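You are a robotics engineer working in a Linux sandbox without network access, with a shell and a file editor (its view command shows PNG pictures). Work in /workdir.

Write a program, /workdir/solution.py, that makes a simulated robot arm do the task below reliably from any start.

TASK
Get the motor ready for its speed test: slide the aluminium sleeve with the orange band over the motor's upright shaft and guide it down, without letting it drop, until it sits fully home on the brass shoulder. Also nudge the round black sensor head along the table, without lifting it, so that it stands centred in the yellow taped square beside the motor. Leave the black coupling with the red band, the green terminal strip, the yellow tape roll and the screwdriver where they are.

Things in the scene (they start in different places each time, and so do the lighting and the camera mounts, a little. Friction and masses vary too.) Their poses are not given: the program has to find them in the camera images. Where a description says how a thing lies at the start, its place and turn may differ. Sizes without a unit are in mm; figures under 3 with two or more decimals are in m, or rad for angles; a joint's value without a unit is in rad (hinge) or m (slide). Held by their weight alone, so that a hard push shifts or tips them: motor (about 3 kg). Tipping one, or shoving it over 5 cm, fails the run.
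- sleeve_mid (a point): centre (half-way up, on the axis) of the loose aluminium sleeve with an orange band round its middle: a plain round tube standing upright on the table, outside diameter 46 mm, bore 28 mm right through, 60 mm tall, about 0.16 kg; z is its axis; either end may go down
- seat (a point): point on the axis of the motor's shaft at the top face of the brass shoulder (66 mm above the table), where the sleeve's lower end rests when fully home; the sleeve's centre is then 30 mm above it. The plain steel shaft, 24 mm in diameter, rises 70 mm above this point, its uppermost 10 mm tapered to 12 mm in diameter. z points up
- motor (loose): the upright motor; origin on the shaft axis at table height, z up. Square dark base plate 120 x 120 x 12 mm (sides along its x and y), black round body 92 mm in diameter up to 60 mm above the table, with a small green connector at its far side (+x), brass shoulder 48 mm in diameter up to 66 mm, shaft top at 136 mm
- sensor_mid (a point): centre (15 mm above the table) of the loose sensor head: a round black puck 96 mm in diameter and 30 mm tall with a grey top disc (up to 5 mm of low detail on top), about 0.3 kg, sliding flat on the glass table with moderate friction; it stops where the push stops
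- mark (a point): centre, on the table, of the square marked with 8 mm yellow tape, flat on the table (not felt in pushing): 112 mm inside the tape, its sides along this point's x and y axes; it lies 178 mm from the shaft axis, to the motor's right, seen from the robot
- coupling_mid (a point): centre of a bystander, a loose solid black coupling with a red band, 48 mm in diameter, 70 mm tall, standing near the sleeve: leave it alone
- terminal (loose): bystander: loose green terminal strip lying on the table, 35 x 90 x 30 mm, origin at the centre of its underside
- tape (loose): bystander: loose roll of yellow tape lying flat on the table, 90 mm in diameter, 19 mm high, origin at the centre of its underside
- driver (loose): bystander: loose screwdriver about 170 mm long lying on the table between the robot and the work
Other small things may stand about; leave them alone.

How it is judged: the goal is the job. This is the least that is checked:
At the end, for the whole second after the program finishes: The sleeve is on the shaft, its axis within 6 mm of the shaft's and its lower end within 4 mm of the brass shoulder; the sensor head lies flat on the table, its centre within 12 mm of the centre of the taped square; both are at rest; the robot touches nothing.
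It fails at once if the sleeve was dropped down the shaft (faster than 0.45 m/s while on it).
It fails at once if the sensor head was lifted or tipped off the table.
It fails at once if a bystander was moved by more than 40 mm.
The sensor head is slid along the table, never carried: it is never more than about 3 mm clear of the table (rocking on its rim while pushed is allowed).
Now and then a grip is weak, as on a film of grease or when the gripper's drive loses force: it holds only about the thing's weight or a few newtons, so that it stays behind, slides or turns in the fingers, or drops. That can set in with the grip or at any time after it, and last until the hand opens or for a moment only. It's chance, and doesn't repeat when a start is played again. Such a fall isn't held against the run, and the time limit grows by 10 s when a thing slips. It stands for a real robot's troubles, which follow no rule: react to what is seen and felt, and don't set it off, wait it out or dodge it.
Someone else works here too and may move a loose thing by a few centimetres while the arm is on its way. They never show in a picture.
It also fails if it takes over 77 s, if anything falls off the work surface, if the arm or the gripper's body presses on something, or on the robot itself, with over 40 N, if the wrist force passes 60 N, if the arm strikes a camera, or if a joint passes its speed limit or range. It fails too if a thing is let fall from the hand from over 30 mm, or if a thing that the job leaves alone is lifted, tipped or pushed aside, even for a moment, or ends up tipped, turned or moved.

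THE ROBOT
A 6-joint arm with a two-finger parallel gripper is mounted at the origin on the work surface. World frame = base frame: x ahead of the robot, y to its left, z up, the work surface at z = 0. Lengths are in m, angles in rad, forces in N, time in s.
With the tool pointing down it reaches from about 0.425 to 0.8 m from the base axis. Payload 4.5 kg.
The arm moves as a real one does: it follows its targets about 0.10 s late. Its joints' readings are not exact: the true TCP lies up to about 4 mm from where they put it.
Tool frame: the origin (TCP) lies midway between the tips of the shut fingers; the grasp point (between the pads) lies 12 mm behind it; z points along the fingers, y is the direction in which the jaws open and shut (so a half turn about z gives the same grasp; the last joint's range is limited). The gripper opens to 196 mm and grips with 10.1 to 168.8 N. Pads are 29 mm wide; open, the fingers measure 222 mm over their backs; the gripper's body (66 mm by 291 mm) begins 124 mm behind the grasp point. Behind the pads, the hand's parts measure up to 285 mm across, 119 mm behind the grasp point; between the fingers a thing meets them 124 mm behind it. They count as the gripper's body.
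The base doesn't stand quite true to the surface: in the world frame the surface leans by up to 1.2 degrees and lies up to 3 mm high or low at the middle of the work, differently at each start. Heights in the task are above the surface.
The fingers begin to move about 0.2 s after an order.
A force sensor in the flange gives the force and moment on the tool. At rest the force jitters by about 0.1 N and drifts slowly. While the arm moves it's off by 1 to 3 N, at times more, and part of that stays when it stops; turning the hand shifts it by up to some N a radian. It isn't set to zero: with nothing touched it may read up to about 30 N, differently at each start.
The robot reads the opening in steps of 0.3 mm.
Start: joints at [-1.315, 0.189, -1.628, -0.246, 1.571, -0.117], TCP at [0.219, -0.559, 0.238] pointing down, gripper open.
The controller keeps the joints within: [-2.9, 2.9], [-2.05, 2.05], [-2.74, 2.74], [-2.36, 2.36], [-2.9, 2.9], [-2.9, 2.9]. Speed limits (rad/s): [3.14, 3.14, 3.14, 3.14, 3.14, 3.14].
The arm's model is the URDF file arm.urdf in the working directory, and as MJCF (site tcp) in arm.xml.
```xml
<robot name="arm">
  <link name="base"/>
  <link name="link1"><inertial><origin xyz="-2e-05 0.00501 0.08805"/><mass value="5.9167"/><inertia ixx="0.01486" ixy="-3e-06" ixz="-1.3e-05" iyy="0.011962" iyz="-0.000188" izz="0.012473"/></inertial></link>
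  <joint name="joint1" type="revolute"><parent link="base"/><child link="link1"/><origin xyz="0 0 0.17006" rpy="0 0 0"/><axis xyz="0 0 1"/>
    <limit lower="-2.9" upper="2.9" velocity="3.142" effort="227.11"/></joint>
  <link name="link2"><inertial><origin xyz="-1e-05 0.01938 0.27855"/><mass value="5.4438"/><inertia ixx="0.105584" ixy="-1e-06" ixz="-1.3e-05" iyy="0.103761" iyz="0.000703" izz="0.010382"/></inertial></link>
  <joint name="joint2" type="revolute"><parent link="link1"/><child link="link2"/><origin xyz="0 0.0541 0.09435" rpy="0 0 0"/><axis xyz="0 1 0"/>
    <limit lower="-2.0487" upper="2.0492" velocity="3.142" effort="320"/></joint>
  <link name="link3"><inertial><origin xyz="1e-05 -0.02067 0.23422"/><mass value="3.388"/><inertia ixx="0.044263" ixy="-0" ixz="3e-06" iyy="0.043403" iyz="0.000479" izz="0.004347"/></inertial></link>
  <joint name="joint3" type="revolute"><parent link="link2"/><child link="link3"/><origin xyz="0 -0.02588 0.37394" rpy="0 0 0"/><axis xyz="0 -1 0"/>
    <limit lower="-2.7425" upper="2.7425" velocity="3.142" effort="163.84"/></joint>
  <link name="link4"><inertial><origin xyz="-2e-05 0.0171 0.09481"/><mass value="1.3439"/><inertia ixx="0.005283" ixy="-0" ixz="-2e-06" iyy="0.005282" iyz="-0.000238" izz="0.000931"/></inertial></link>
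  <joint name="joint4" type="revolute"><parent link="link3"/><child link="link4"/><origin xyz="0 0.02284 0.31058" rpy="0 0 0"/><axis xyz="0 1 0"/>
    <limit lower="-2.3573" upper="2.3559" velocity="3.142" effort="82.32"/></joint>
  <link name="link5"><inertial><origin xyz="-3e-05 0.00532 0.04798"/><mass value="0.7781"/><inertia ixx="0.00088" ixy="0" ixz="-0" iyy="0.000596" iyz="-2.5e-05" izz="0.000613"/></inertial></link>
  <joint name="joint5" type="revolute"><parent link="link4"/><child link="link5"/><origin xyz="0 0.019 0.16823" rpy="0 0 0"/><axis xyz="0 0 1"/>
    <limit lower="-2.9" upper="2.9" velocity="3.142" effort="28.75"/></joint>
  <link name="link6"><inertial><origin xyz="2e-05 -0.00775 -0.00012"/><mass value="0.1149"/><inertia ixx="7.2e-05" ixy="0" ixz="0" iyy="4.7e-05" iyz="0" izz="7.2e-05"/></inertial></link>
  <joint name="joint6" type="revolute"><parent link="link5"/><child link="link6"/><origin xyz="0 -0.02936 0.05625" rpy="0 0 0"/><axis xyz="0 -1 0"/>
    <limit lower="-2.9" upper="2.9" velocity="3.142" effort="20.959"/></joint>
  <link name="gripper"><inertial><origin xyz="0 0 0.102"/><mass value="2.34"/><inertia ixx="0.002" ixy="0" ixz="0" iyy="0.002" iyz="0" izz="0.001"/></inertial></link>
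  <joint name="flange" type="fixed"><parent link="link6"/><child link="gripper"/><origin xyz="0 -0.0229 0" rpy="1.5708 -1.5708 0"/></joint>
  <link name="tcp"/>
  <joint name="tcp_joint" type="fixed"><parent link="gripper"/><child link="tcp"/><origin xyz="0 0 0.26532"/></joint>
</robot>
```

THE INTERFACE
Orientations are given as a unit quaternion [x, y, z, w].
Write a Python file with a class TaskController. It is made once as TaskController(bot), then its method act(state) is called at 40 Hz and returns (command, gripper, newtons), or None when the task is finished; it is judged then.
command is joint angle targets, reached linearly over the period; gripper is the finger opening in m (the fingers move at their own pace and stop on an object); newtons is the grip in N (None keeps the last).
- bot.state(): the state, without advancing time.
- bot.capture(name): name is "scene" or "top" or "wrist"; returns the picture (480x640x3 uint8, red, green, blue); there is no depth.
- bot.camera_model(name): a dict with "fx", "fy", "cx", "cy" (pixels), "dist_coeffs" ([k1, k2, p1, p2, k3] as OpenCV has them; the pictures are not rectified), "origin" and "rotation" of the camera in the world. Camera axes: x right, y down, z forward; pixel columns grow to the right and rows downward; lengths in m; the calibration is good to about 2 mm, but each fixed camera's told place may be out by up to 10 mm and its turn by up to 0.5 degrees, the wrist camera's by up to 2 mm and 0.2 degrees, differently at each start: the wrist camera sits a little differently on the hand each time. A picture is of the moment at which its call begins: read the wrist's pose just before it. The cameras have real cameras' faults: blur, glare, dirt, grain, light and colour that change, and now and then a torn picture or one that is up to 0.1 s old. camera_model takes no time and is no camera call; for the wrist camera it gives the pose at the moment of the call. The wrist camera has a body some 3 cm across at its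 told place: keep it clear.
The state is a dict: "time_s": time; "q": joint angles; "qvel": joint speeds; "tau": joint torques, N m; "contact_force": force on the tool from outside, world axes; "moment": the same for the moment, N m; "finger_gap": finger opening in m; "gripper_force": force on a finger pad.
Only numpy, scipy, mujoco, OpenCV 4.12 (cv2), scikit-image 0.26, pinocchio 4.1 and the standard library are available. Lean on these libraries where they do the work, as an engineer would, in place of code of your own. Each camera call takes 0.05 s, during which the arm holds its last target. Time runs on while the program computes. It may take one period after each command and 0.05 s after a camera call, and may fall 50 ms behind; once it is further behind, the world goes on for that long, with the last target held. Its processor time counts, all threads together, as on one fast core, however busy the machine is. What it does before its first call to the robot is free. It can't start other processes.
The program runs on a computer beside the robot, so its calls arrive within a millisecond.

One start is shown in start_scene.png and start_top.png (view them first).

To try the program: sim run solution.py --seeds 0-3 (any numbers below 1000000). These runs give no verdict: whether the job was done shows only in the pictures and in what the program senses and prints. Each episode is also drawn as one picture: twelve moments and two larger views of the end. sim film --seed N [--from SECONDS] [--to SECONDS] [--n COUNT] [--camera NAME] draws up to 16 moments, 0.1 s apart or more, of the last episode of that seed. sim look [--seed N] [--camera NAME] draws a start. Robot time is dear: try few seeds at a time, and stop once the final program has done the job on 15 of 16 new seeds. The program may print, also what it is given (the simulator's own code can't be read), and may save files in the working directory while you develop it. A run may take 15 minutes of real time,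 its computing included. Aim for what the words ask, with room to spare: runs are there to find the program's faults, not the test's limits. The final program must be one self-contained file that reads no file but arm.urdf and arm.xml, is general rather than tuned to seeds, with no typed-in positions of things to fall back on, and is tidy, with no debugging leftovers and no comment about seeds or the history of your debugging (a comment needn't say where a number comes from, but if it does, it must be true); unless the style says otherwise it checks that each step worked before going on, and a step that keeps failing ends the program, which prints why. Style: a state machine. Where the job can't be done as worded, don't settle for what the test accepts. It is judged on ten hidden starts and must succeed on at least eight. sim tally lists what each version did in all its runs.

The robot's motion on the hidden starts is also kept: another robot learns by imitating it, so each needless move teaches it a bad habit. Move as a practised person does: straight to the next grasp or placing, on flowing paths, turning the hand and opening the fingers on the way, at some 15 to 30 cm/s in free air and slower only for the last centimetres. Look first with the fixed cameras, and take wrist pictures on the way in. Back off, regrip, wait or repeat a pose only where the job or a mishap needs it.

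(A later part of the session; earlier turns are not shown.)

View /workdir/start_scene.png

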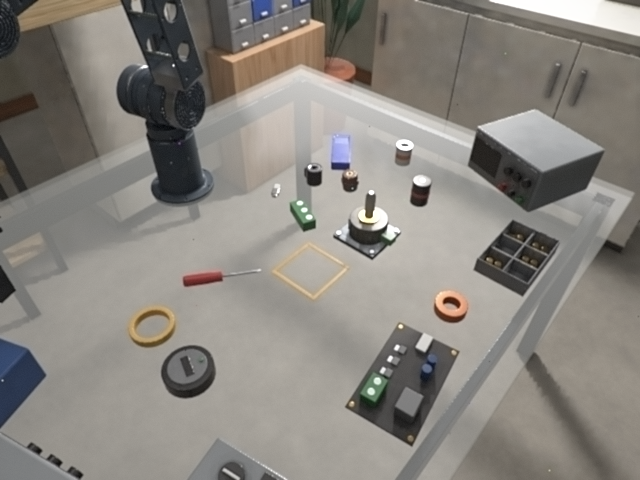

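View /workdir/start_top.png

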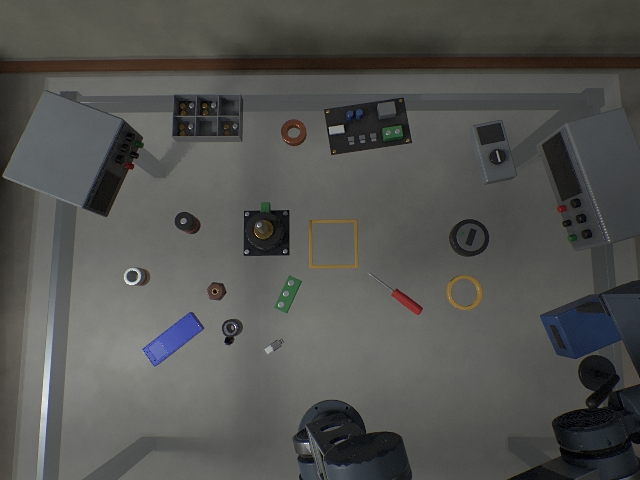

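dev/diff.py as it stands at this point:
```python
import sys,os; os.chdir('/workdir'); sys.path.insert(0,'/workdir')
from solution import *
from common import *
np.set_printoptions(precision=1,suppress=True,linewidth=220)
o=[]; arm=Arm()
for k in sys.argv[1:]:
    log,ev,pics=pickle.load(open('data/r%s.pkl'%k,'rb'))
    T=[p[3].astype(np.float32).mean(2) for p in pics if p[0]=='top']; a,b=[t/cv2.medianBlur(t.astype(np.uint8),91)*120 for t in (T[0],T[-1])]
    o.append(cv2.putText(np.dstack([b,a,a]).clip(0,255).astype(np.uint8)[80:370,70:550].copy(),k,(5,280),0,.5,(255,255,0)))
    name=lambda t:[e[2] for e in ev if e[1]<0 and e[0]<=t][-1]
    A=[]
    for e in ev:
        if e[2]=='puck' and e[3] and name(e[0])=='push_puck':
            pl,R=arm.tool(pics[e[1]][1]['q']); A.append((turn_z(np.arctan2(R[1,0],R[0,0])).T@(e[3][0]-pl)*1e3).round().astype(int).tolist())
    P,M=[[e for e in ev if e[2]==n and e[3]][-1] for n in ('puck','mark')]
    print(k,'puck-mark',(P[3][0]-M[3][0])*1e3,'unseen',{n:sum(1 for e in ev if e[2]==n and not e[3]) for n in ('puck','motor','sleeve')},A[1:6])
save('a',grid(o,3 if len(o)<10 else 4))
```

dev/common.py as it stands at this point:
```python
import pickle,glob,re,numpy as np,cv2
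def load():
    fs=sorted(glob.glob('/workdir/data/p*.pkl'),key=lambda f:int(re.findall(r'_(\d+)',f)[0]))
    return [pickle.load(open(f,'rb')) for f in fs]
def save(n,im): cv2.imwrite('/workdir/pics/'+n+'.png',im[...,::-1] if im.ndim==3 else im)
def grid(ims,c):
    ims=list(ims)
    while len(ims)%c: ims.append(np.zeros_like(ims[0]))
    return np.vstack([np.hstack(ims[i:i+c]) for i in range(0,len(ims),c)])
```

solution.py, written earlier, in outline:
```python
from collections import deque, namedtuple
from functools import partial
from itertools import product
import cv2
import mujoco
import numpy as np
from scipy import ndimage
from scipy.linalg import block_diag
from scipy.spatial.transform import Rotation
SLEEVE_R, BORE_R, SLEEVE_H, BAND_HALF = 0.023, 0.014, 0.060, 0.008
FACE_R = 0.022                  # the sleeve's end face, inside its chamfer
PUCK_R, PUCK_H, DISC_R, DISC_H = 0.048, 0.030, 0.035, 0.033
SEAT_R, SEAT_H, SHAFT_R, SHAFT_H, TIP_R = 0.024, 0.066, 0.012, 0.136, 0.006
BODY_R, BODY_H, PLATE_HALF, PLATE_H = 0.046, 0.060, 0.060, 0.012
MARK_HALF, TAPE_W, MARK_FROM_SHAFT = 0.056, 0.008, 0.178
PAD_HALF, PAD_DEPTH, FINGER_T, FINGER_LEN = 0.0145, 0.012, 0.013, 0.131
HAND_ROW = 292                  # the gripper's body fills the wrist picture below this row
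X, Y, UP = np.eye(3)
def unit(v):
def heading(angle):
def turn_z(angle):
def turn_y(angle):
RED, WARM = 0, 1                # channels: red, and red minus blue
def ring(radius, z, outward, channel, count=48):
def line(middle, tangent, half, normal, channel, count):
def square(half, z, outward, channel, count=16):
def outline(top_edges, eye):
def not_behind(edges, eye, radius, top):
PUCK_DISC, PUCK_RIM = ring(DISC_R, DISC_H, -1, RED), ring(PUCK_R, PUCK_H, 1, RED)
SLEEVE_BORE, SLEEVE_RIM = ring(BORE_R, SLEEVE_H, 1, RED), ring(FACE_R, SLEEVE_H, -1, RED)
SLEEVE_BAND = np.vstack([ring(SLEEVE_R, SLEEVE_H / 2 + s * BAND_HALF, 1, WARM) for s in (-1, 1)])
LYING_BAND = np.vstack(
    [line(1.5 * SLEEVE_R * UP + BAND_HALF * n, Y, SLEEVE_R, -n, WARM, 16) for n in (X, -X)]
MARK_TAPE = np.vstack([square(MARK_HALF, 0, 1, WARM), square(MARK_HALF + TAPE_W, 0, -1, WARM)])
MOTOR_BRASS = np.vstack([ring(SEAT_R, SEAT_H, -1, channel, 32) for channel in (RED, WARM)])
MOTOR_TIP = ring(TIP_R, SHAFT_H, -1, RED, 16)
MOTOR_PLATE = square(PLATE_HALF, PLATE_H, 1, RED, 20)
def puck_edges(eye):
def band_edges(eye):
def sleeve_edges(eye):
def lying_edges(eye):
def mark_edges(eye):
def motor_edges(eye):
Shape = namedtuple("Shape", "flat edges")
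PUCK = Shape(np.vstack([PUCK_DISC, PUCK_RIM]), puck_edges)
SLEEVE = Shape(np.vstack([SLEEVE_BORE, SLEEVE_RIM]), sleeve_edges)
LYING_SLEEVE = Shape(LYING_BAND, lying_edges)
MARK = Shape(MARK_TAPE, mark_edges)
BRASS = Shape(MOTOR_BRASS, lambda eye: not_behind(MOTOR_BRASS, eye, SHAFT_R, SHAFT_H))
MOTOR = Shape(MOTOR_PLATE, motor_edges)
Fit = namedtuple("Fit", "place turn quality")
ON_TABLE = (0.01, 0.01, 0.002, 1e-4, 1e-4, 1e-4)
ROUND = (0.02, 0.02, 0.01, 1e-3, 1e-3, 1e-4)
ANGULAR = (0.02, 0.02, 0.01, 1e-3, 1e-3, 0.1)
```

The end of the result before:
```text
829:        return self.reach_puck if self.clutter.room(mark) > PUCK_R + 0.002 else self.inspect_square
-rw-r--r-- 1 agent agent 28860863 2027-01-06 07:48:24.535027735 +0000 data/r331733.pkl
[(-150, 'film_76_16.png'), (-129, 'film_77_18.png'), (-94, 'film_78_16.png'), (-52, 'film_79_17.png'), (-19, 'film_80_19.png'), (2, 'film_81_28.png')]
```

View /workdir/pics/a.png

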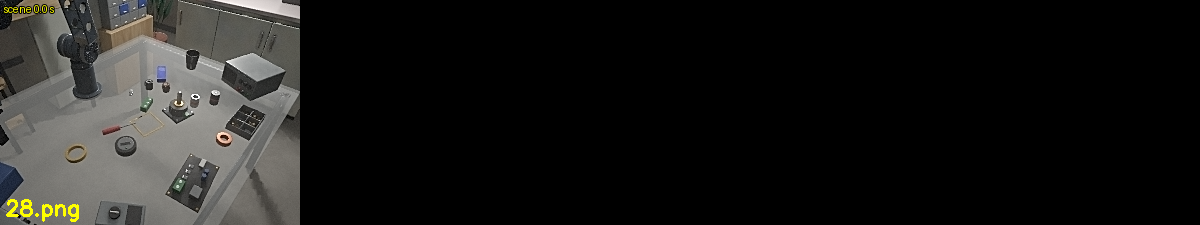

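```bash
cd /workdir && sim run dev/run.py --seeds 28 | head -8; python dev/diff.py 331733; python - <<'E'
import pickle,cv2,numpy as np,sys
sys.path[:0]=['/workdir','/workdir/dev']
from solution import *
from common import *
log,ev,pics=pickle.load(open('data/r331733.pkl','rb')); o=[]
for e in ev:
    if e[2]=='mark' and e[3]:
        v=View(pics[e[1]][3],pics[e[1]][2]); o.append(cv2.line((v.plan(v.rgb,e[3][0][:2]-.11,(300,300),.0006,e[3][0][2]+.003)*130).clip(0,255).astype(np.uint8),(60,118),(100,118),(255,0,255)))
save('b',grid(o,5))
E
```

View /workdir/pics/b.png

```text
seed 28: ran (15.32 s, 0.4 s of it while the program computed)
  peaks (forces smoothed over 0.04 s; joint_speed as a share of its limit): {'wrist_N': 11.4, 'joint_speed': 0.47}
  printed:
    Done: the sleeve is home and the sensor head is in its square.
    key 331733 reach_puck@0.0 push_puck@3.1 leave_puck@6.1 reach_sleeve@6.5 grip_sleeve@9.2 lift_sleeve@9.4 carry_sleeve@9.9 line_up@10.5 slide_on@11.1 release@12.8 check_sleeve@13.8 check_puck@13.9 end@14.0
seed 28 drawn, picture: /workdir/pics/film_101_28.png
1 run
331733 puck-mark [-0.6  0.3 -0.4] unseen {'puck': 0, 'motor': 1, 'sleeve': 0} [[50, 0, -12], [50, 0, -11], [50, 0, -12], [50, 0, -13], [50, 0, -13]]
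```

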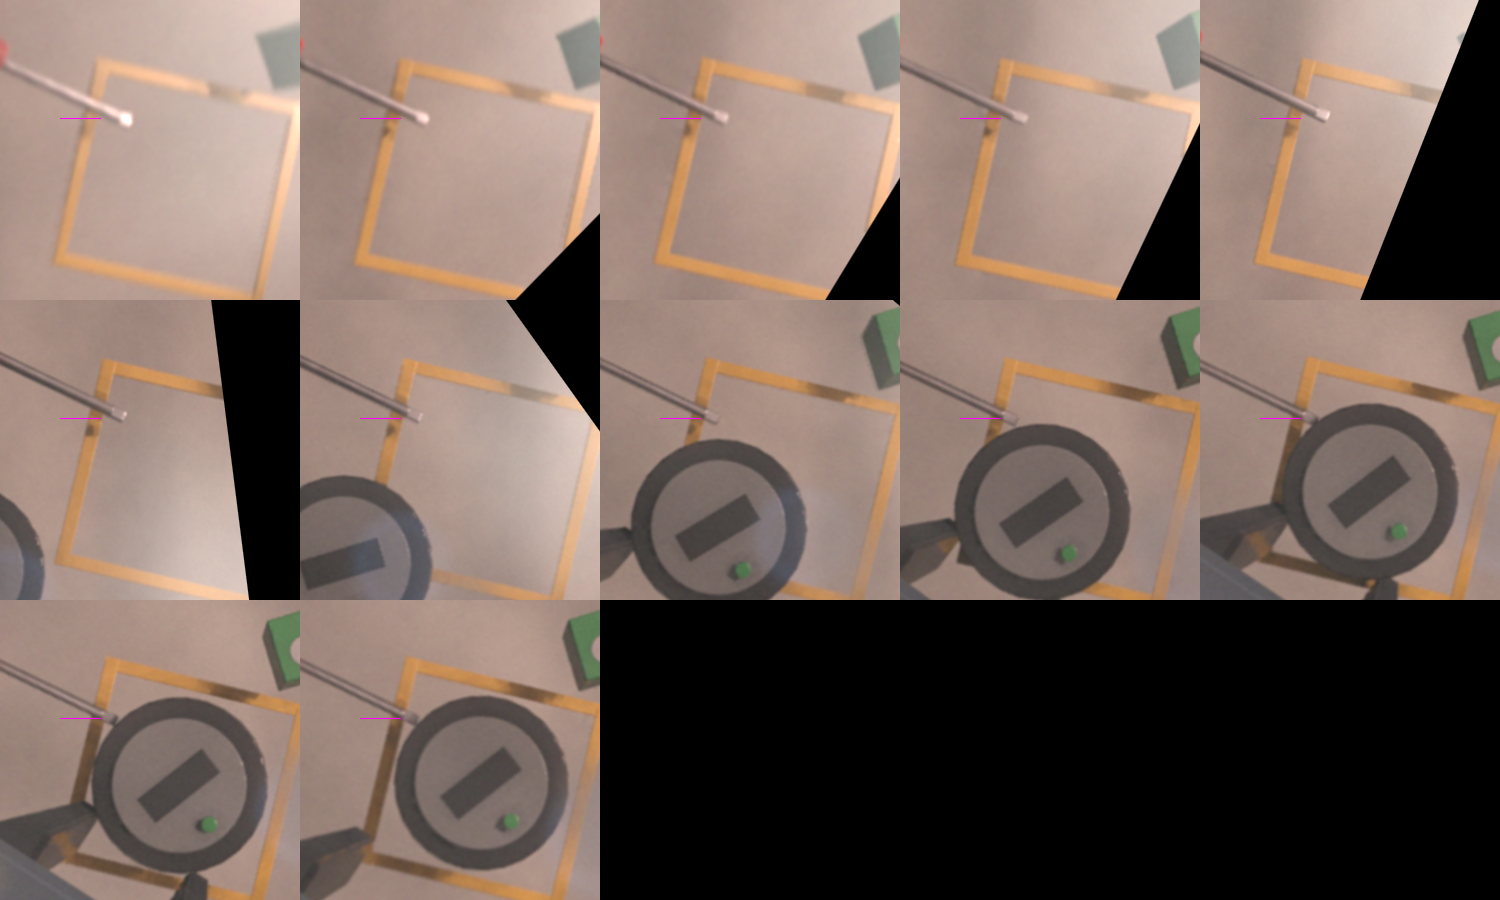

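```bash
cd /workdir && md5sum solution.py; awk 'length>120' solution.py; grep -n -i "seed\|debug\|todo" solution.py; sim run solution.py --seeds 300-307 2>&1 | grep -v "printed:\|drawn"; sim run solution.py --seeds 308-315 2>&1 | grep -v "printed:\|drawn"
python -c "
import cv2,numpy as np,glob
for n,r in enumerate([range(300,308),range(308,316)]):
    ims=[]
    for s in r:
        im=cv2.imread(glob.glob(f'pics/film_*_{s}.png')[0])
        a=cv2.resize(im[0:225,0:300][40:200,60:260],(375,300),interpolation=cv2.INTER_CUBIC)
        b=cv2.resize(im[450:675,900:1200][40:200,60:260],(375,300),interpolation=cv2.INTER_CUBIC)
        w=np.vstack([im[775:975,200:400],np.zeros((100,200,3),np.uint8)])
        t=np.hstack([a,b,w]); cv2.putText(t,str(s),(760,260),0,1,(0,255,255),2); ims.append(t)
    cv2.imwrite(f'pics/m{n}.png',np.vstack([np.hstack(ims[i:i+2]) for i in range(0,8,2)]))
"
```

View /workdir/pics/m0.png

View /workdir/pics/m1.png

```text
18828a0f05fd33c1b5114d9e787de2ce  solution.py
seed 300: ran (17.51 s, 0.43 s of it while the program computed)
  peaks (forces smoothed over 0.04 s; joint_speed as a share of its limit): {'wrist_N': 7.15, 'joint_speed': 0.43}; upsets: ['sleeve was moved 15 mm at 9.3 s']
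    Done: the sleeve is home and the sensor head is in its square.
seed 301: ran (15.98 s, 0.43 s of it while the program computed)
  peaks (forces smoothed over 0.04 s; joint_speed as a share of its limit): {'wrist_N': 5.4, 'joint_speed': 0.53}; upsets: ['sleeve was moved 23 mm at 6.8 s']
    The fixed cameras can't see the sensor head now; it was centred after the push.
    Done: the sleeve is home and the sensor head is in its square.
seed 302: ran (16.19 s, 0.44 s of it while the program computed)
  peaks (forces smoothed over 0.04 s; joint_speed as a share of its limit): {'wrist_N': 8.6, 'joint_speed': 0.5}; upsets: ['sleeve was moved 35 mm at 7.8 s']
    Done: the sleeve is home and the sensor head is in its square.
seed 303: ran (17.04 s, 0.44 s of it while the program computed)
  peaks (forces smoothed over 0.04 s; joint_speed as a share of its limit): {'wrist_N': 6.31, 'joint_speed': 0.47}
    Done: the sleeve is home and the sensor head is in its square.
seed 304: ran (17.8 s, 0.4 s of it while the program computed)
  peaks (forces smoothed over 0.04 s; joint_speed as a share of its limit): {'wrist_N': 7.16, 'joint_speed': 0.33}
    Done: the sleeve is home and the sensor head is in its square.
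seed 305: ran (17.92 s, 0.4 s of it while the program computed)
  peaks (forces smoothed over 0.04 s; joint_speed as a share of its limit): {'wrist_N': 6.43, 'joint_speed': 0.54}; upsets: ['sleeve was moved 32 mm at 8.4 s']
    Done: the sleeve is home and the sensor head is in its square.
seed 306: ran (16.02 s, 0.42 s of it while the program computed)
  peaks (forces smoothed over 0.04 s; joint_speed as a share of its limit): {'wrist_N': 7.46, 'joint_speed': 0.43}; upsets: ['sleeve was moved 31 mm at 7.3 s']
    Done: the sleeve is home and the sensor head is in its square.
seed 307: ran (16.54 s, 0.42 s of it while the program computed)
  peaks (forces smoothed over 0.04 s; joint_speed as a share of its limit): {'wrist_N': 12.1, 'joint_speed': 0.4}
    Done: the sleeve is home and the sensor head is in its square.
8 run
seed 308: ran (16.17 s, 0.45 s of it while the program computed)
  peaks (forces smoothed over 0.04 s; joint_speed as a share of its limit): {'wrist_N': 8.41, 'joint_speed': 0.54}; upsets: ['sleeve was moved 21 mm at 7.7 s']
    Done: the sleeve is home and the sensor head is in its square.
seed 309: ran (15.5 s, 0.45 s of it while the program computed)
  peaks (forces smoothed over 0.04 s; joint_speed as a share of its limit): {'wrist_N': 9.03, 'joint_speed': 0.49}
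    Done: the sleeve is home and the sensor head is in its square.
seed 310: ran (22.59 s, 0.47 s of it while the program computed)
  peaks (forces smoothed over 0.04 s; joint_speed as a share of its limit): {'wrist_N': 15.87, 'joint_speed': 0.54}
    10.2 s: the sleeve slipped while being lifted; going to put_back
    15.9 s: the sleeve caught on the shaft; going to line_up
    17.7 s: the sleeve caught on the shaft; going to line_up
    19.5 s: the sleeve caught on the shaft; going to line_up
    Giving up in check_stop: the sleeve caught on the shaft (4 times)
seed 311: ran (15.07 s, 0.42 s of it while the program computed)
  peaks (forces smoothed over 0.04 s; joint_speed as a share of its limit): {'wrist_N': 8.44, 'joint_speed': 0.37}
    Done: the sleeve is home and the sensor head is in its square.
seed 312: ran (20.1 s, 0.42 s of it while the program computed)
  peaks (forces smoothed over 0.04 s; joint_speed as a share of its limit): {'wrist_N': 11.99, 'joint_speed': 0.51}; upsets: ['sleeve was moved 31 mm at 8.0 s']
    10.5 s: the sleeve slipped while being lifted; going to put_back
    13.3 s: the sleeve slipped while being lifted; going to put_back
    16.1 s: the sleeve slipped while being lifted; going to put_back
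    Giving up in lift_sleeve: the sleeve slipped while being lifted (4 times)
seed 313: ran (18.11 s, 0.43 s of it while the program computed)
  peaks (forces smoothed over 0.04 s; joint_speed as a share of its limit): {'wrist_N': 9.89, 'joint_speed': 0.51}; upsets: ['sleeve was moved 16 mm at 9.7 s']
    Done: the sleeve is home and the sensor head is in its square.
seed 314: ran (15.17 s, 0.42 s of it while the program computed)
  peaks (forces smoothed over 0.04 s; joint_speed as a share of its limit): {'wrist_N': 7.63, 'joint_speed': 0.43}; upsets: ['sleeve was moved 18 mm at 6.7 s']
    Done: the sleeve is home and the sensor head is in its square.
seed 315: ran (16.33 s, 0.43 s of it while the program computed)
  peaks (forces smoothed over 0.04 s; joint_speed as a share of its limit): {'wrist_N': 11.64, 'joint_speed': 0.49}
    Done: the sleeve is home and the sensor head is in its square.
8 run
```

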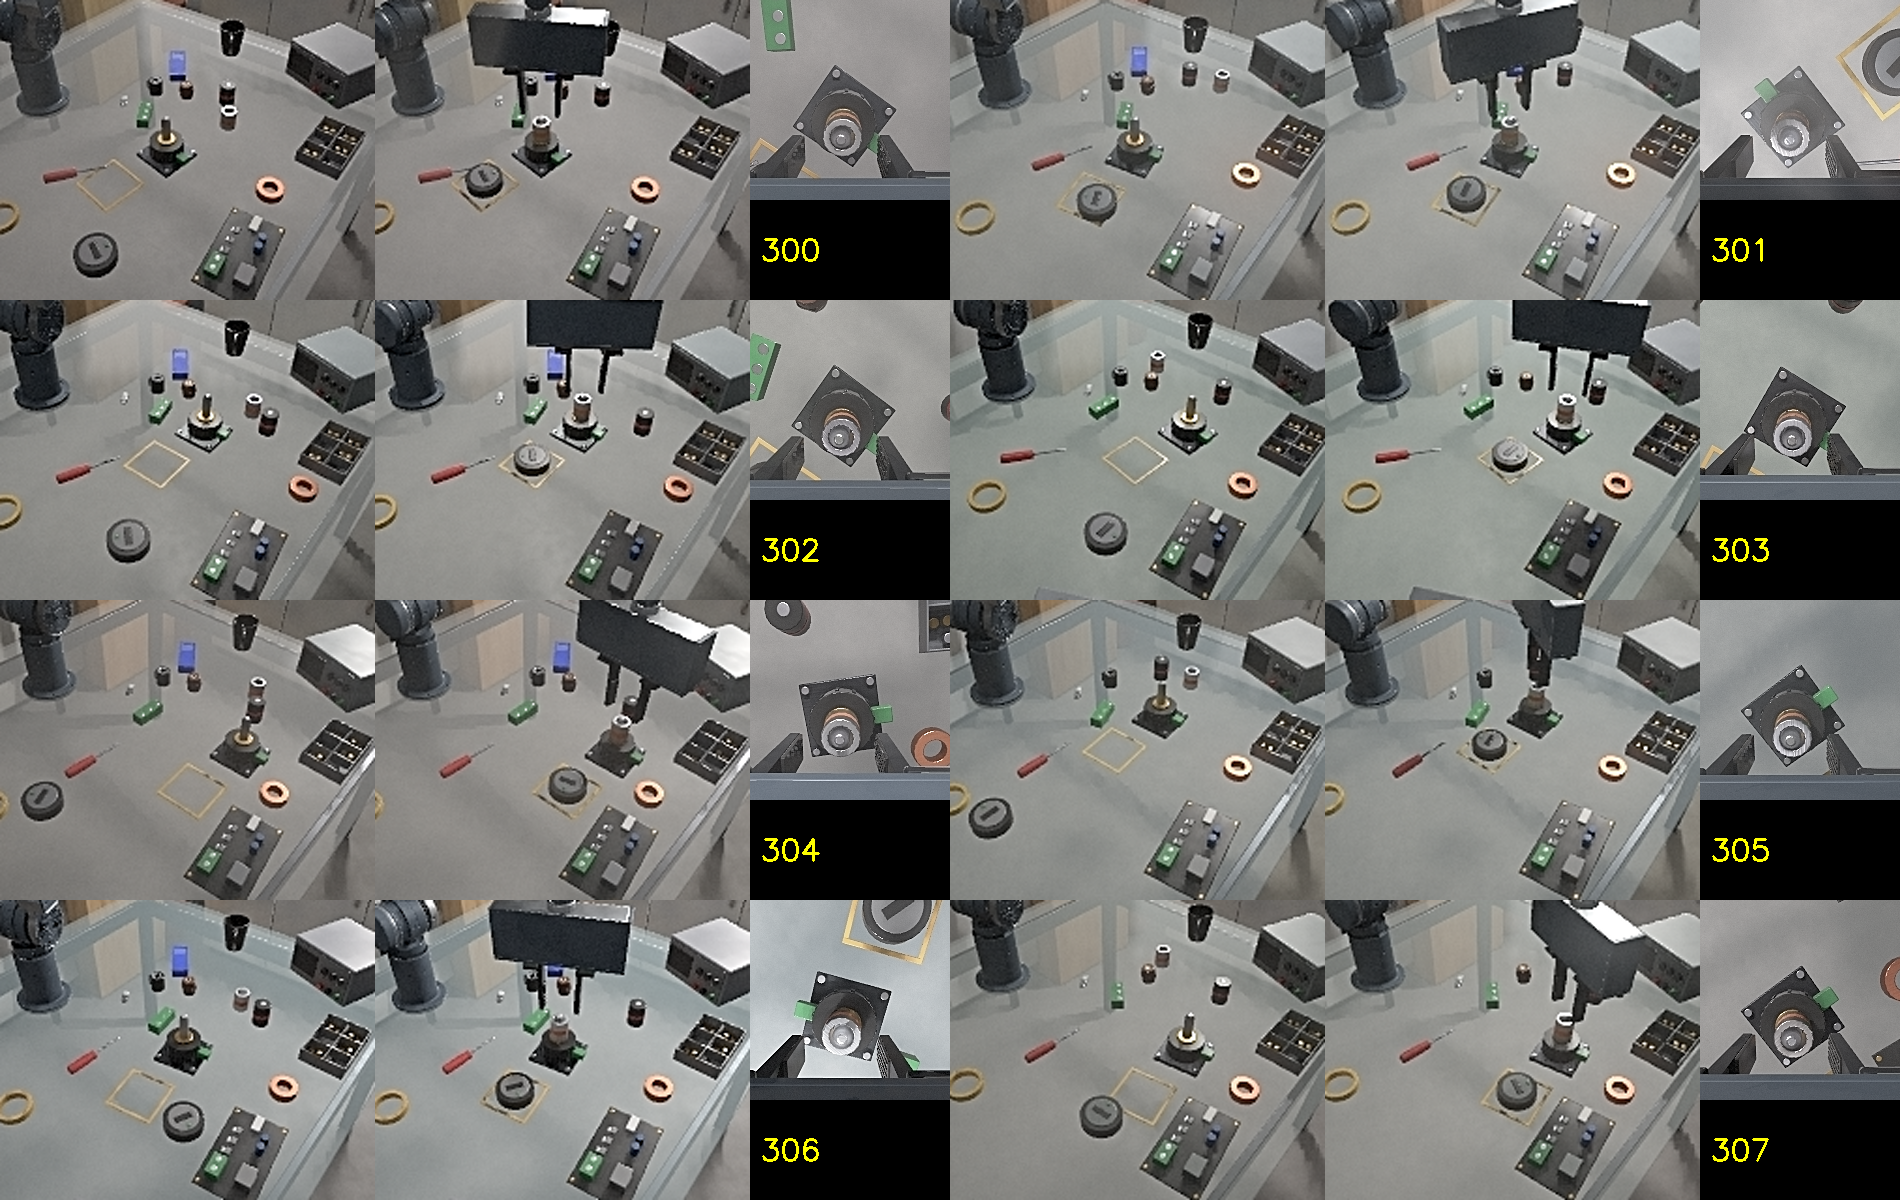

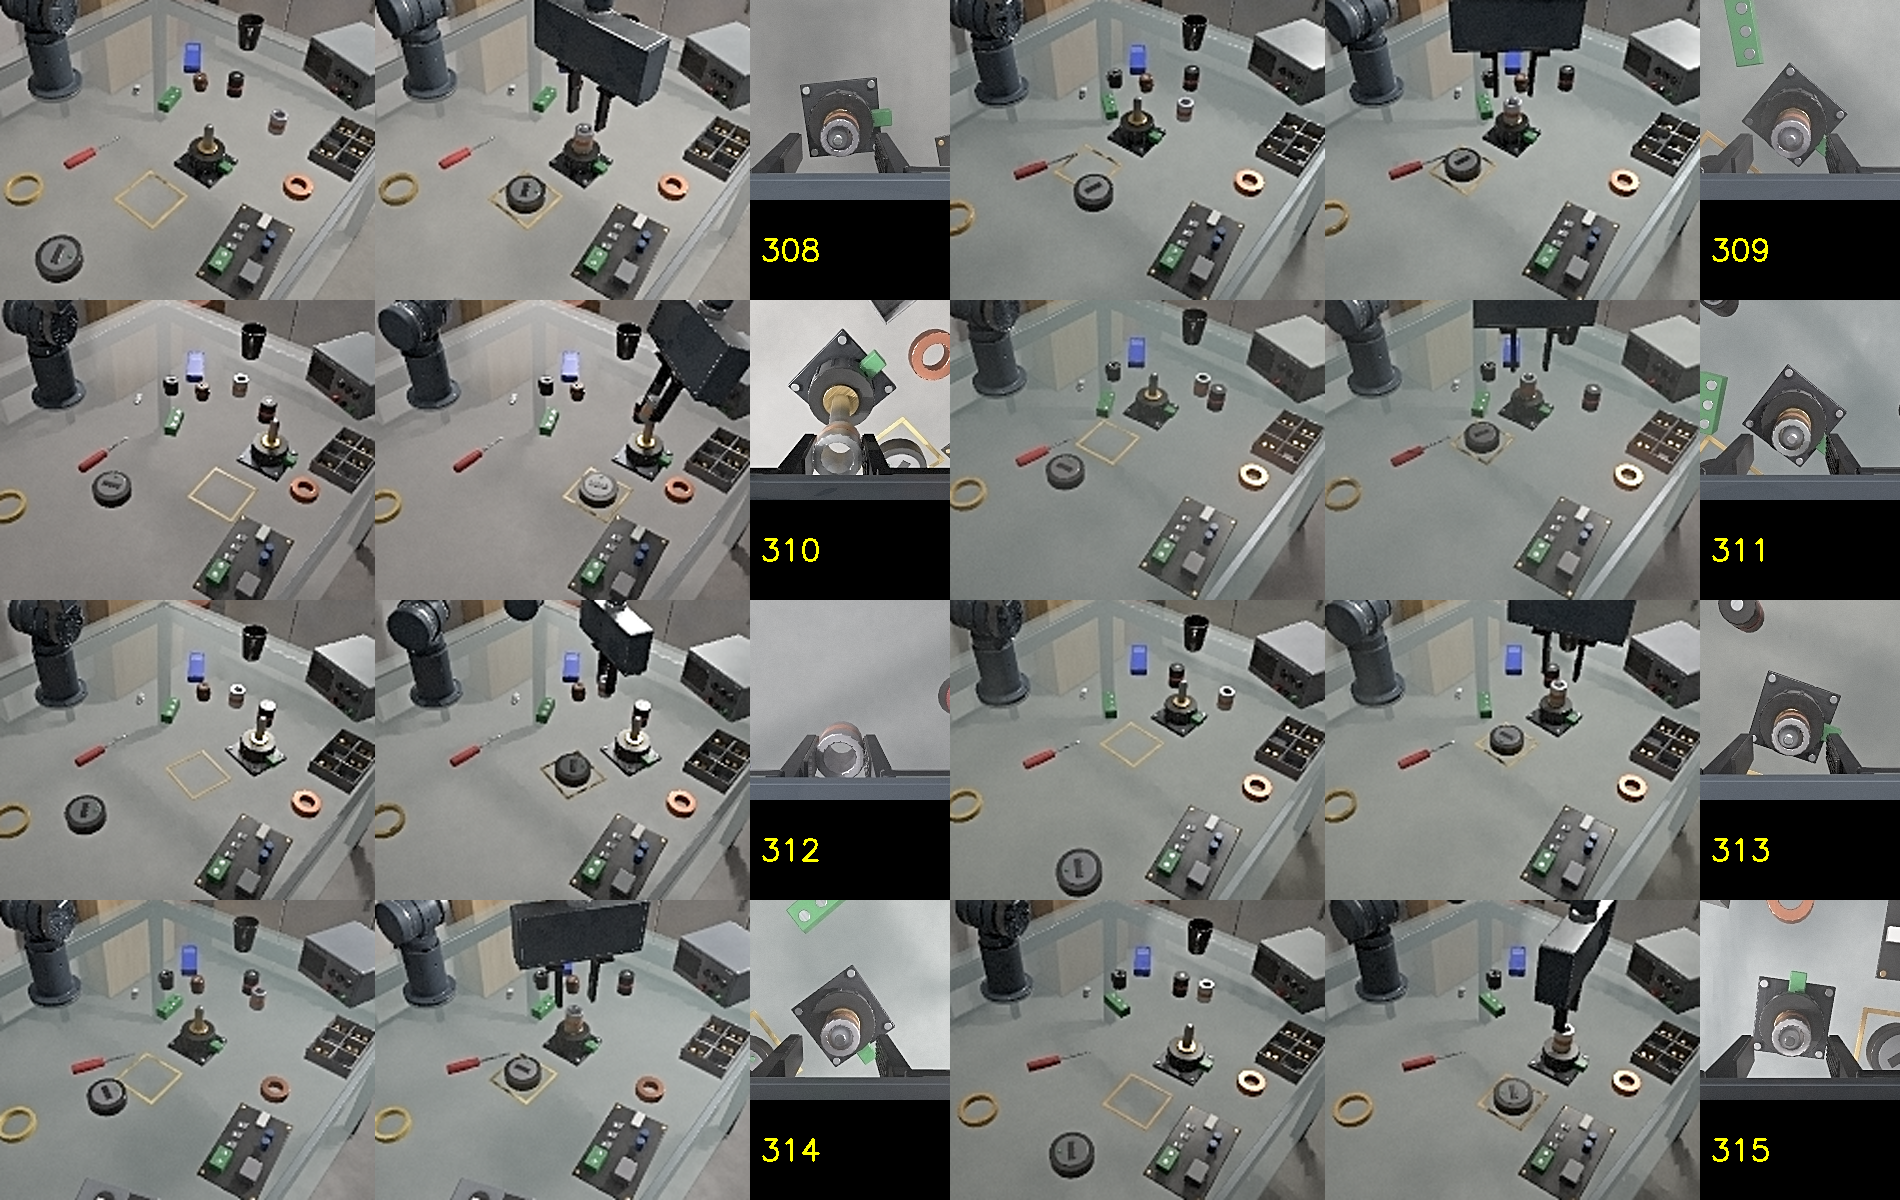

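```bash
cd /workdir && sim run dev/run.py --seeds 310 | grep -v drawn; sim run dev/run.py --seeds 312 | grep -v drawn; cat dev/show.py
```

```text
seed 310: ran (28.2 s, 0.42 s of it while the program computed)
  peaks (forces smoothed over 0.04 s; joint_speed as a share of its limit): {'wrist_N': 15.55, 'joint_speed': 0.54}
  printed:
    10.1 s: the sleeve slipped while being lifted; going to put_back
    12.9 s: the sleeve slipped while being lifted; going to put_back
    15.7 s: the sleeve slipped while being lifted; going to put_back
    21.4 s: the sleeve caught on the shaft; going to line_up
    23.2 s: the sleeve caught on the shaft; going to line_up
    25.0 s: the sleeve caught on the shaft; going to line_up
    Giving up in check_stop: the sleeve caught on the shaft (4 times)
    key 337443 reach_puck@0.0 push_puck@3.0 leave_puck@6.1 reach_sleeve@6.5 grip_sleeve@9.7 lift_sleeve@9.8 put_back@10.1 regrip@11.7 grip_sleeve@12.2 lift_sleeve@12.6 put_back@12.8 regrip@14.4 grip_sleeve@15.0 lift_sleeve@15.4 put_back@15.6 regrip@17.2 grip_sleeve@17.7 lift_sleeve@18.1 carry_sleeve@18.6 line_up@19.9 slide_on@20.4 check_stop@21.2 line_up@22.0 slide_on@22.2 check_stop@23.0 line_up@23.8 slide_on@24.1 check_stop@24.8 line_up@25.6 slide_on@25.9 check_stop@26.6 end@26.9
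1 run
seed 312: ran (19.66 s, 0.43 s of it while the program computed)
  peaks (forces smoothed over 0.04 s; joint_speed as a share of its limit): {'wrist_N': 7.91, 'joint_speed': 0.51}; upsets: ['sleeve was moved 31 mm at 8.0 s']
  printed:
    10.3 s: the sleeve slipped while being lifted; going to put_back
    13.0 s: the sleeve slipped while being lifted; going to put_back
    15.7 s: the sleeve slipped while being lifted; going to put_back
    Giving up in lift_sleeve: the sleeve slipped while being lifted (4 times)
    key 340970 reach_puck@0.0 push_puck@3.0 leave_puck@6.5 reach_sleeve@6.8 grip_sleeve@9.8 lift_sleeve@10.0 put_back@10.2 regrip@11.8 grip_sleeve@12.3 lift_sleeve@12.7 put_back@12.9 regrip@14.5 grip_sleeve@15.0 lift_sleeve@15.4 put_back@15.6 regrip@17.2 grip_sleeve@17.7 lift_sleeve@18.1 end@18.3
1 run
import sys; from common import *
class U(pickle.Unpickler):
    def find_class(s,m,n):
        return (lambda *a:a) if n=="Fit" else super().find_class(m,n)
np.set_printoptions(precision=1,suppress=True,linewidth=200)
log,ev,pics=pickle.load(open('/workdir/data/r%s.pkl'%sys.argv[1],'rb'))
for t,i,n,f,p,v in ev:
    if i<0: print('%.2f ---- %s'%(t,n))
    else: print('%.2f #%d %s'%(t,i,n),'None' if f is None else '%s q%.2f tilt %s'%(f[0]*1e3,f[2],np.degrees(f[1][:2,2])),'est',p*1e3,'v',v[:3]*1e3)
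if len(sys.argv)>2:
    for st,pose,n in log:
        if n in sys.argv[2].split(','): print('%.3f'%st['time_s'],n,pose[:3]*1e3,st['contact_force'],'%.1f %.1f'%(st['finger_gap']*1e3,st['gripper_force']))
ims=[cv2.putText(cv2.convertScaleAbs(p[3][:320,120:520] if p[0]=='wrist' else cv2.resize(p[3],(400,320)),alpha=1.3),'%d %.1f'%(i,p[1]['time_s']),(5,20),0,.6,(255,255,0),1) for i,p in enumerate(pics)]
save('a',grid(ims,6))
```

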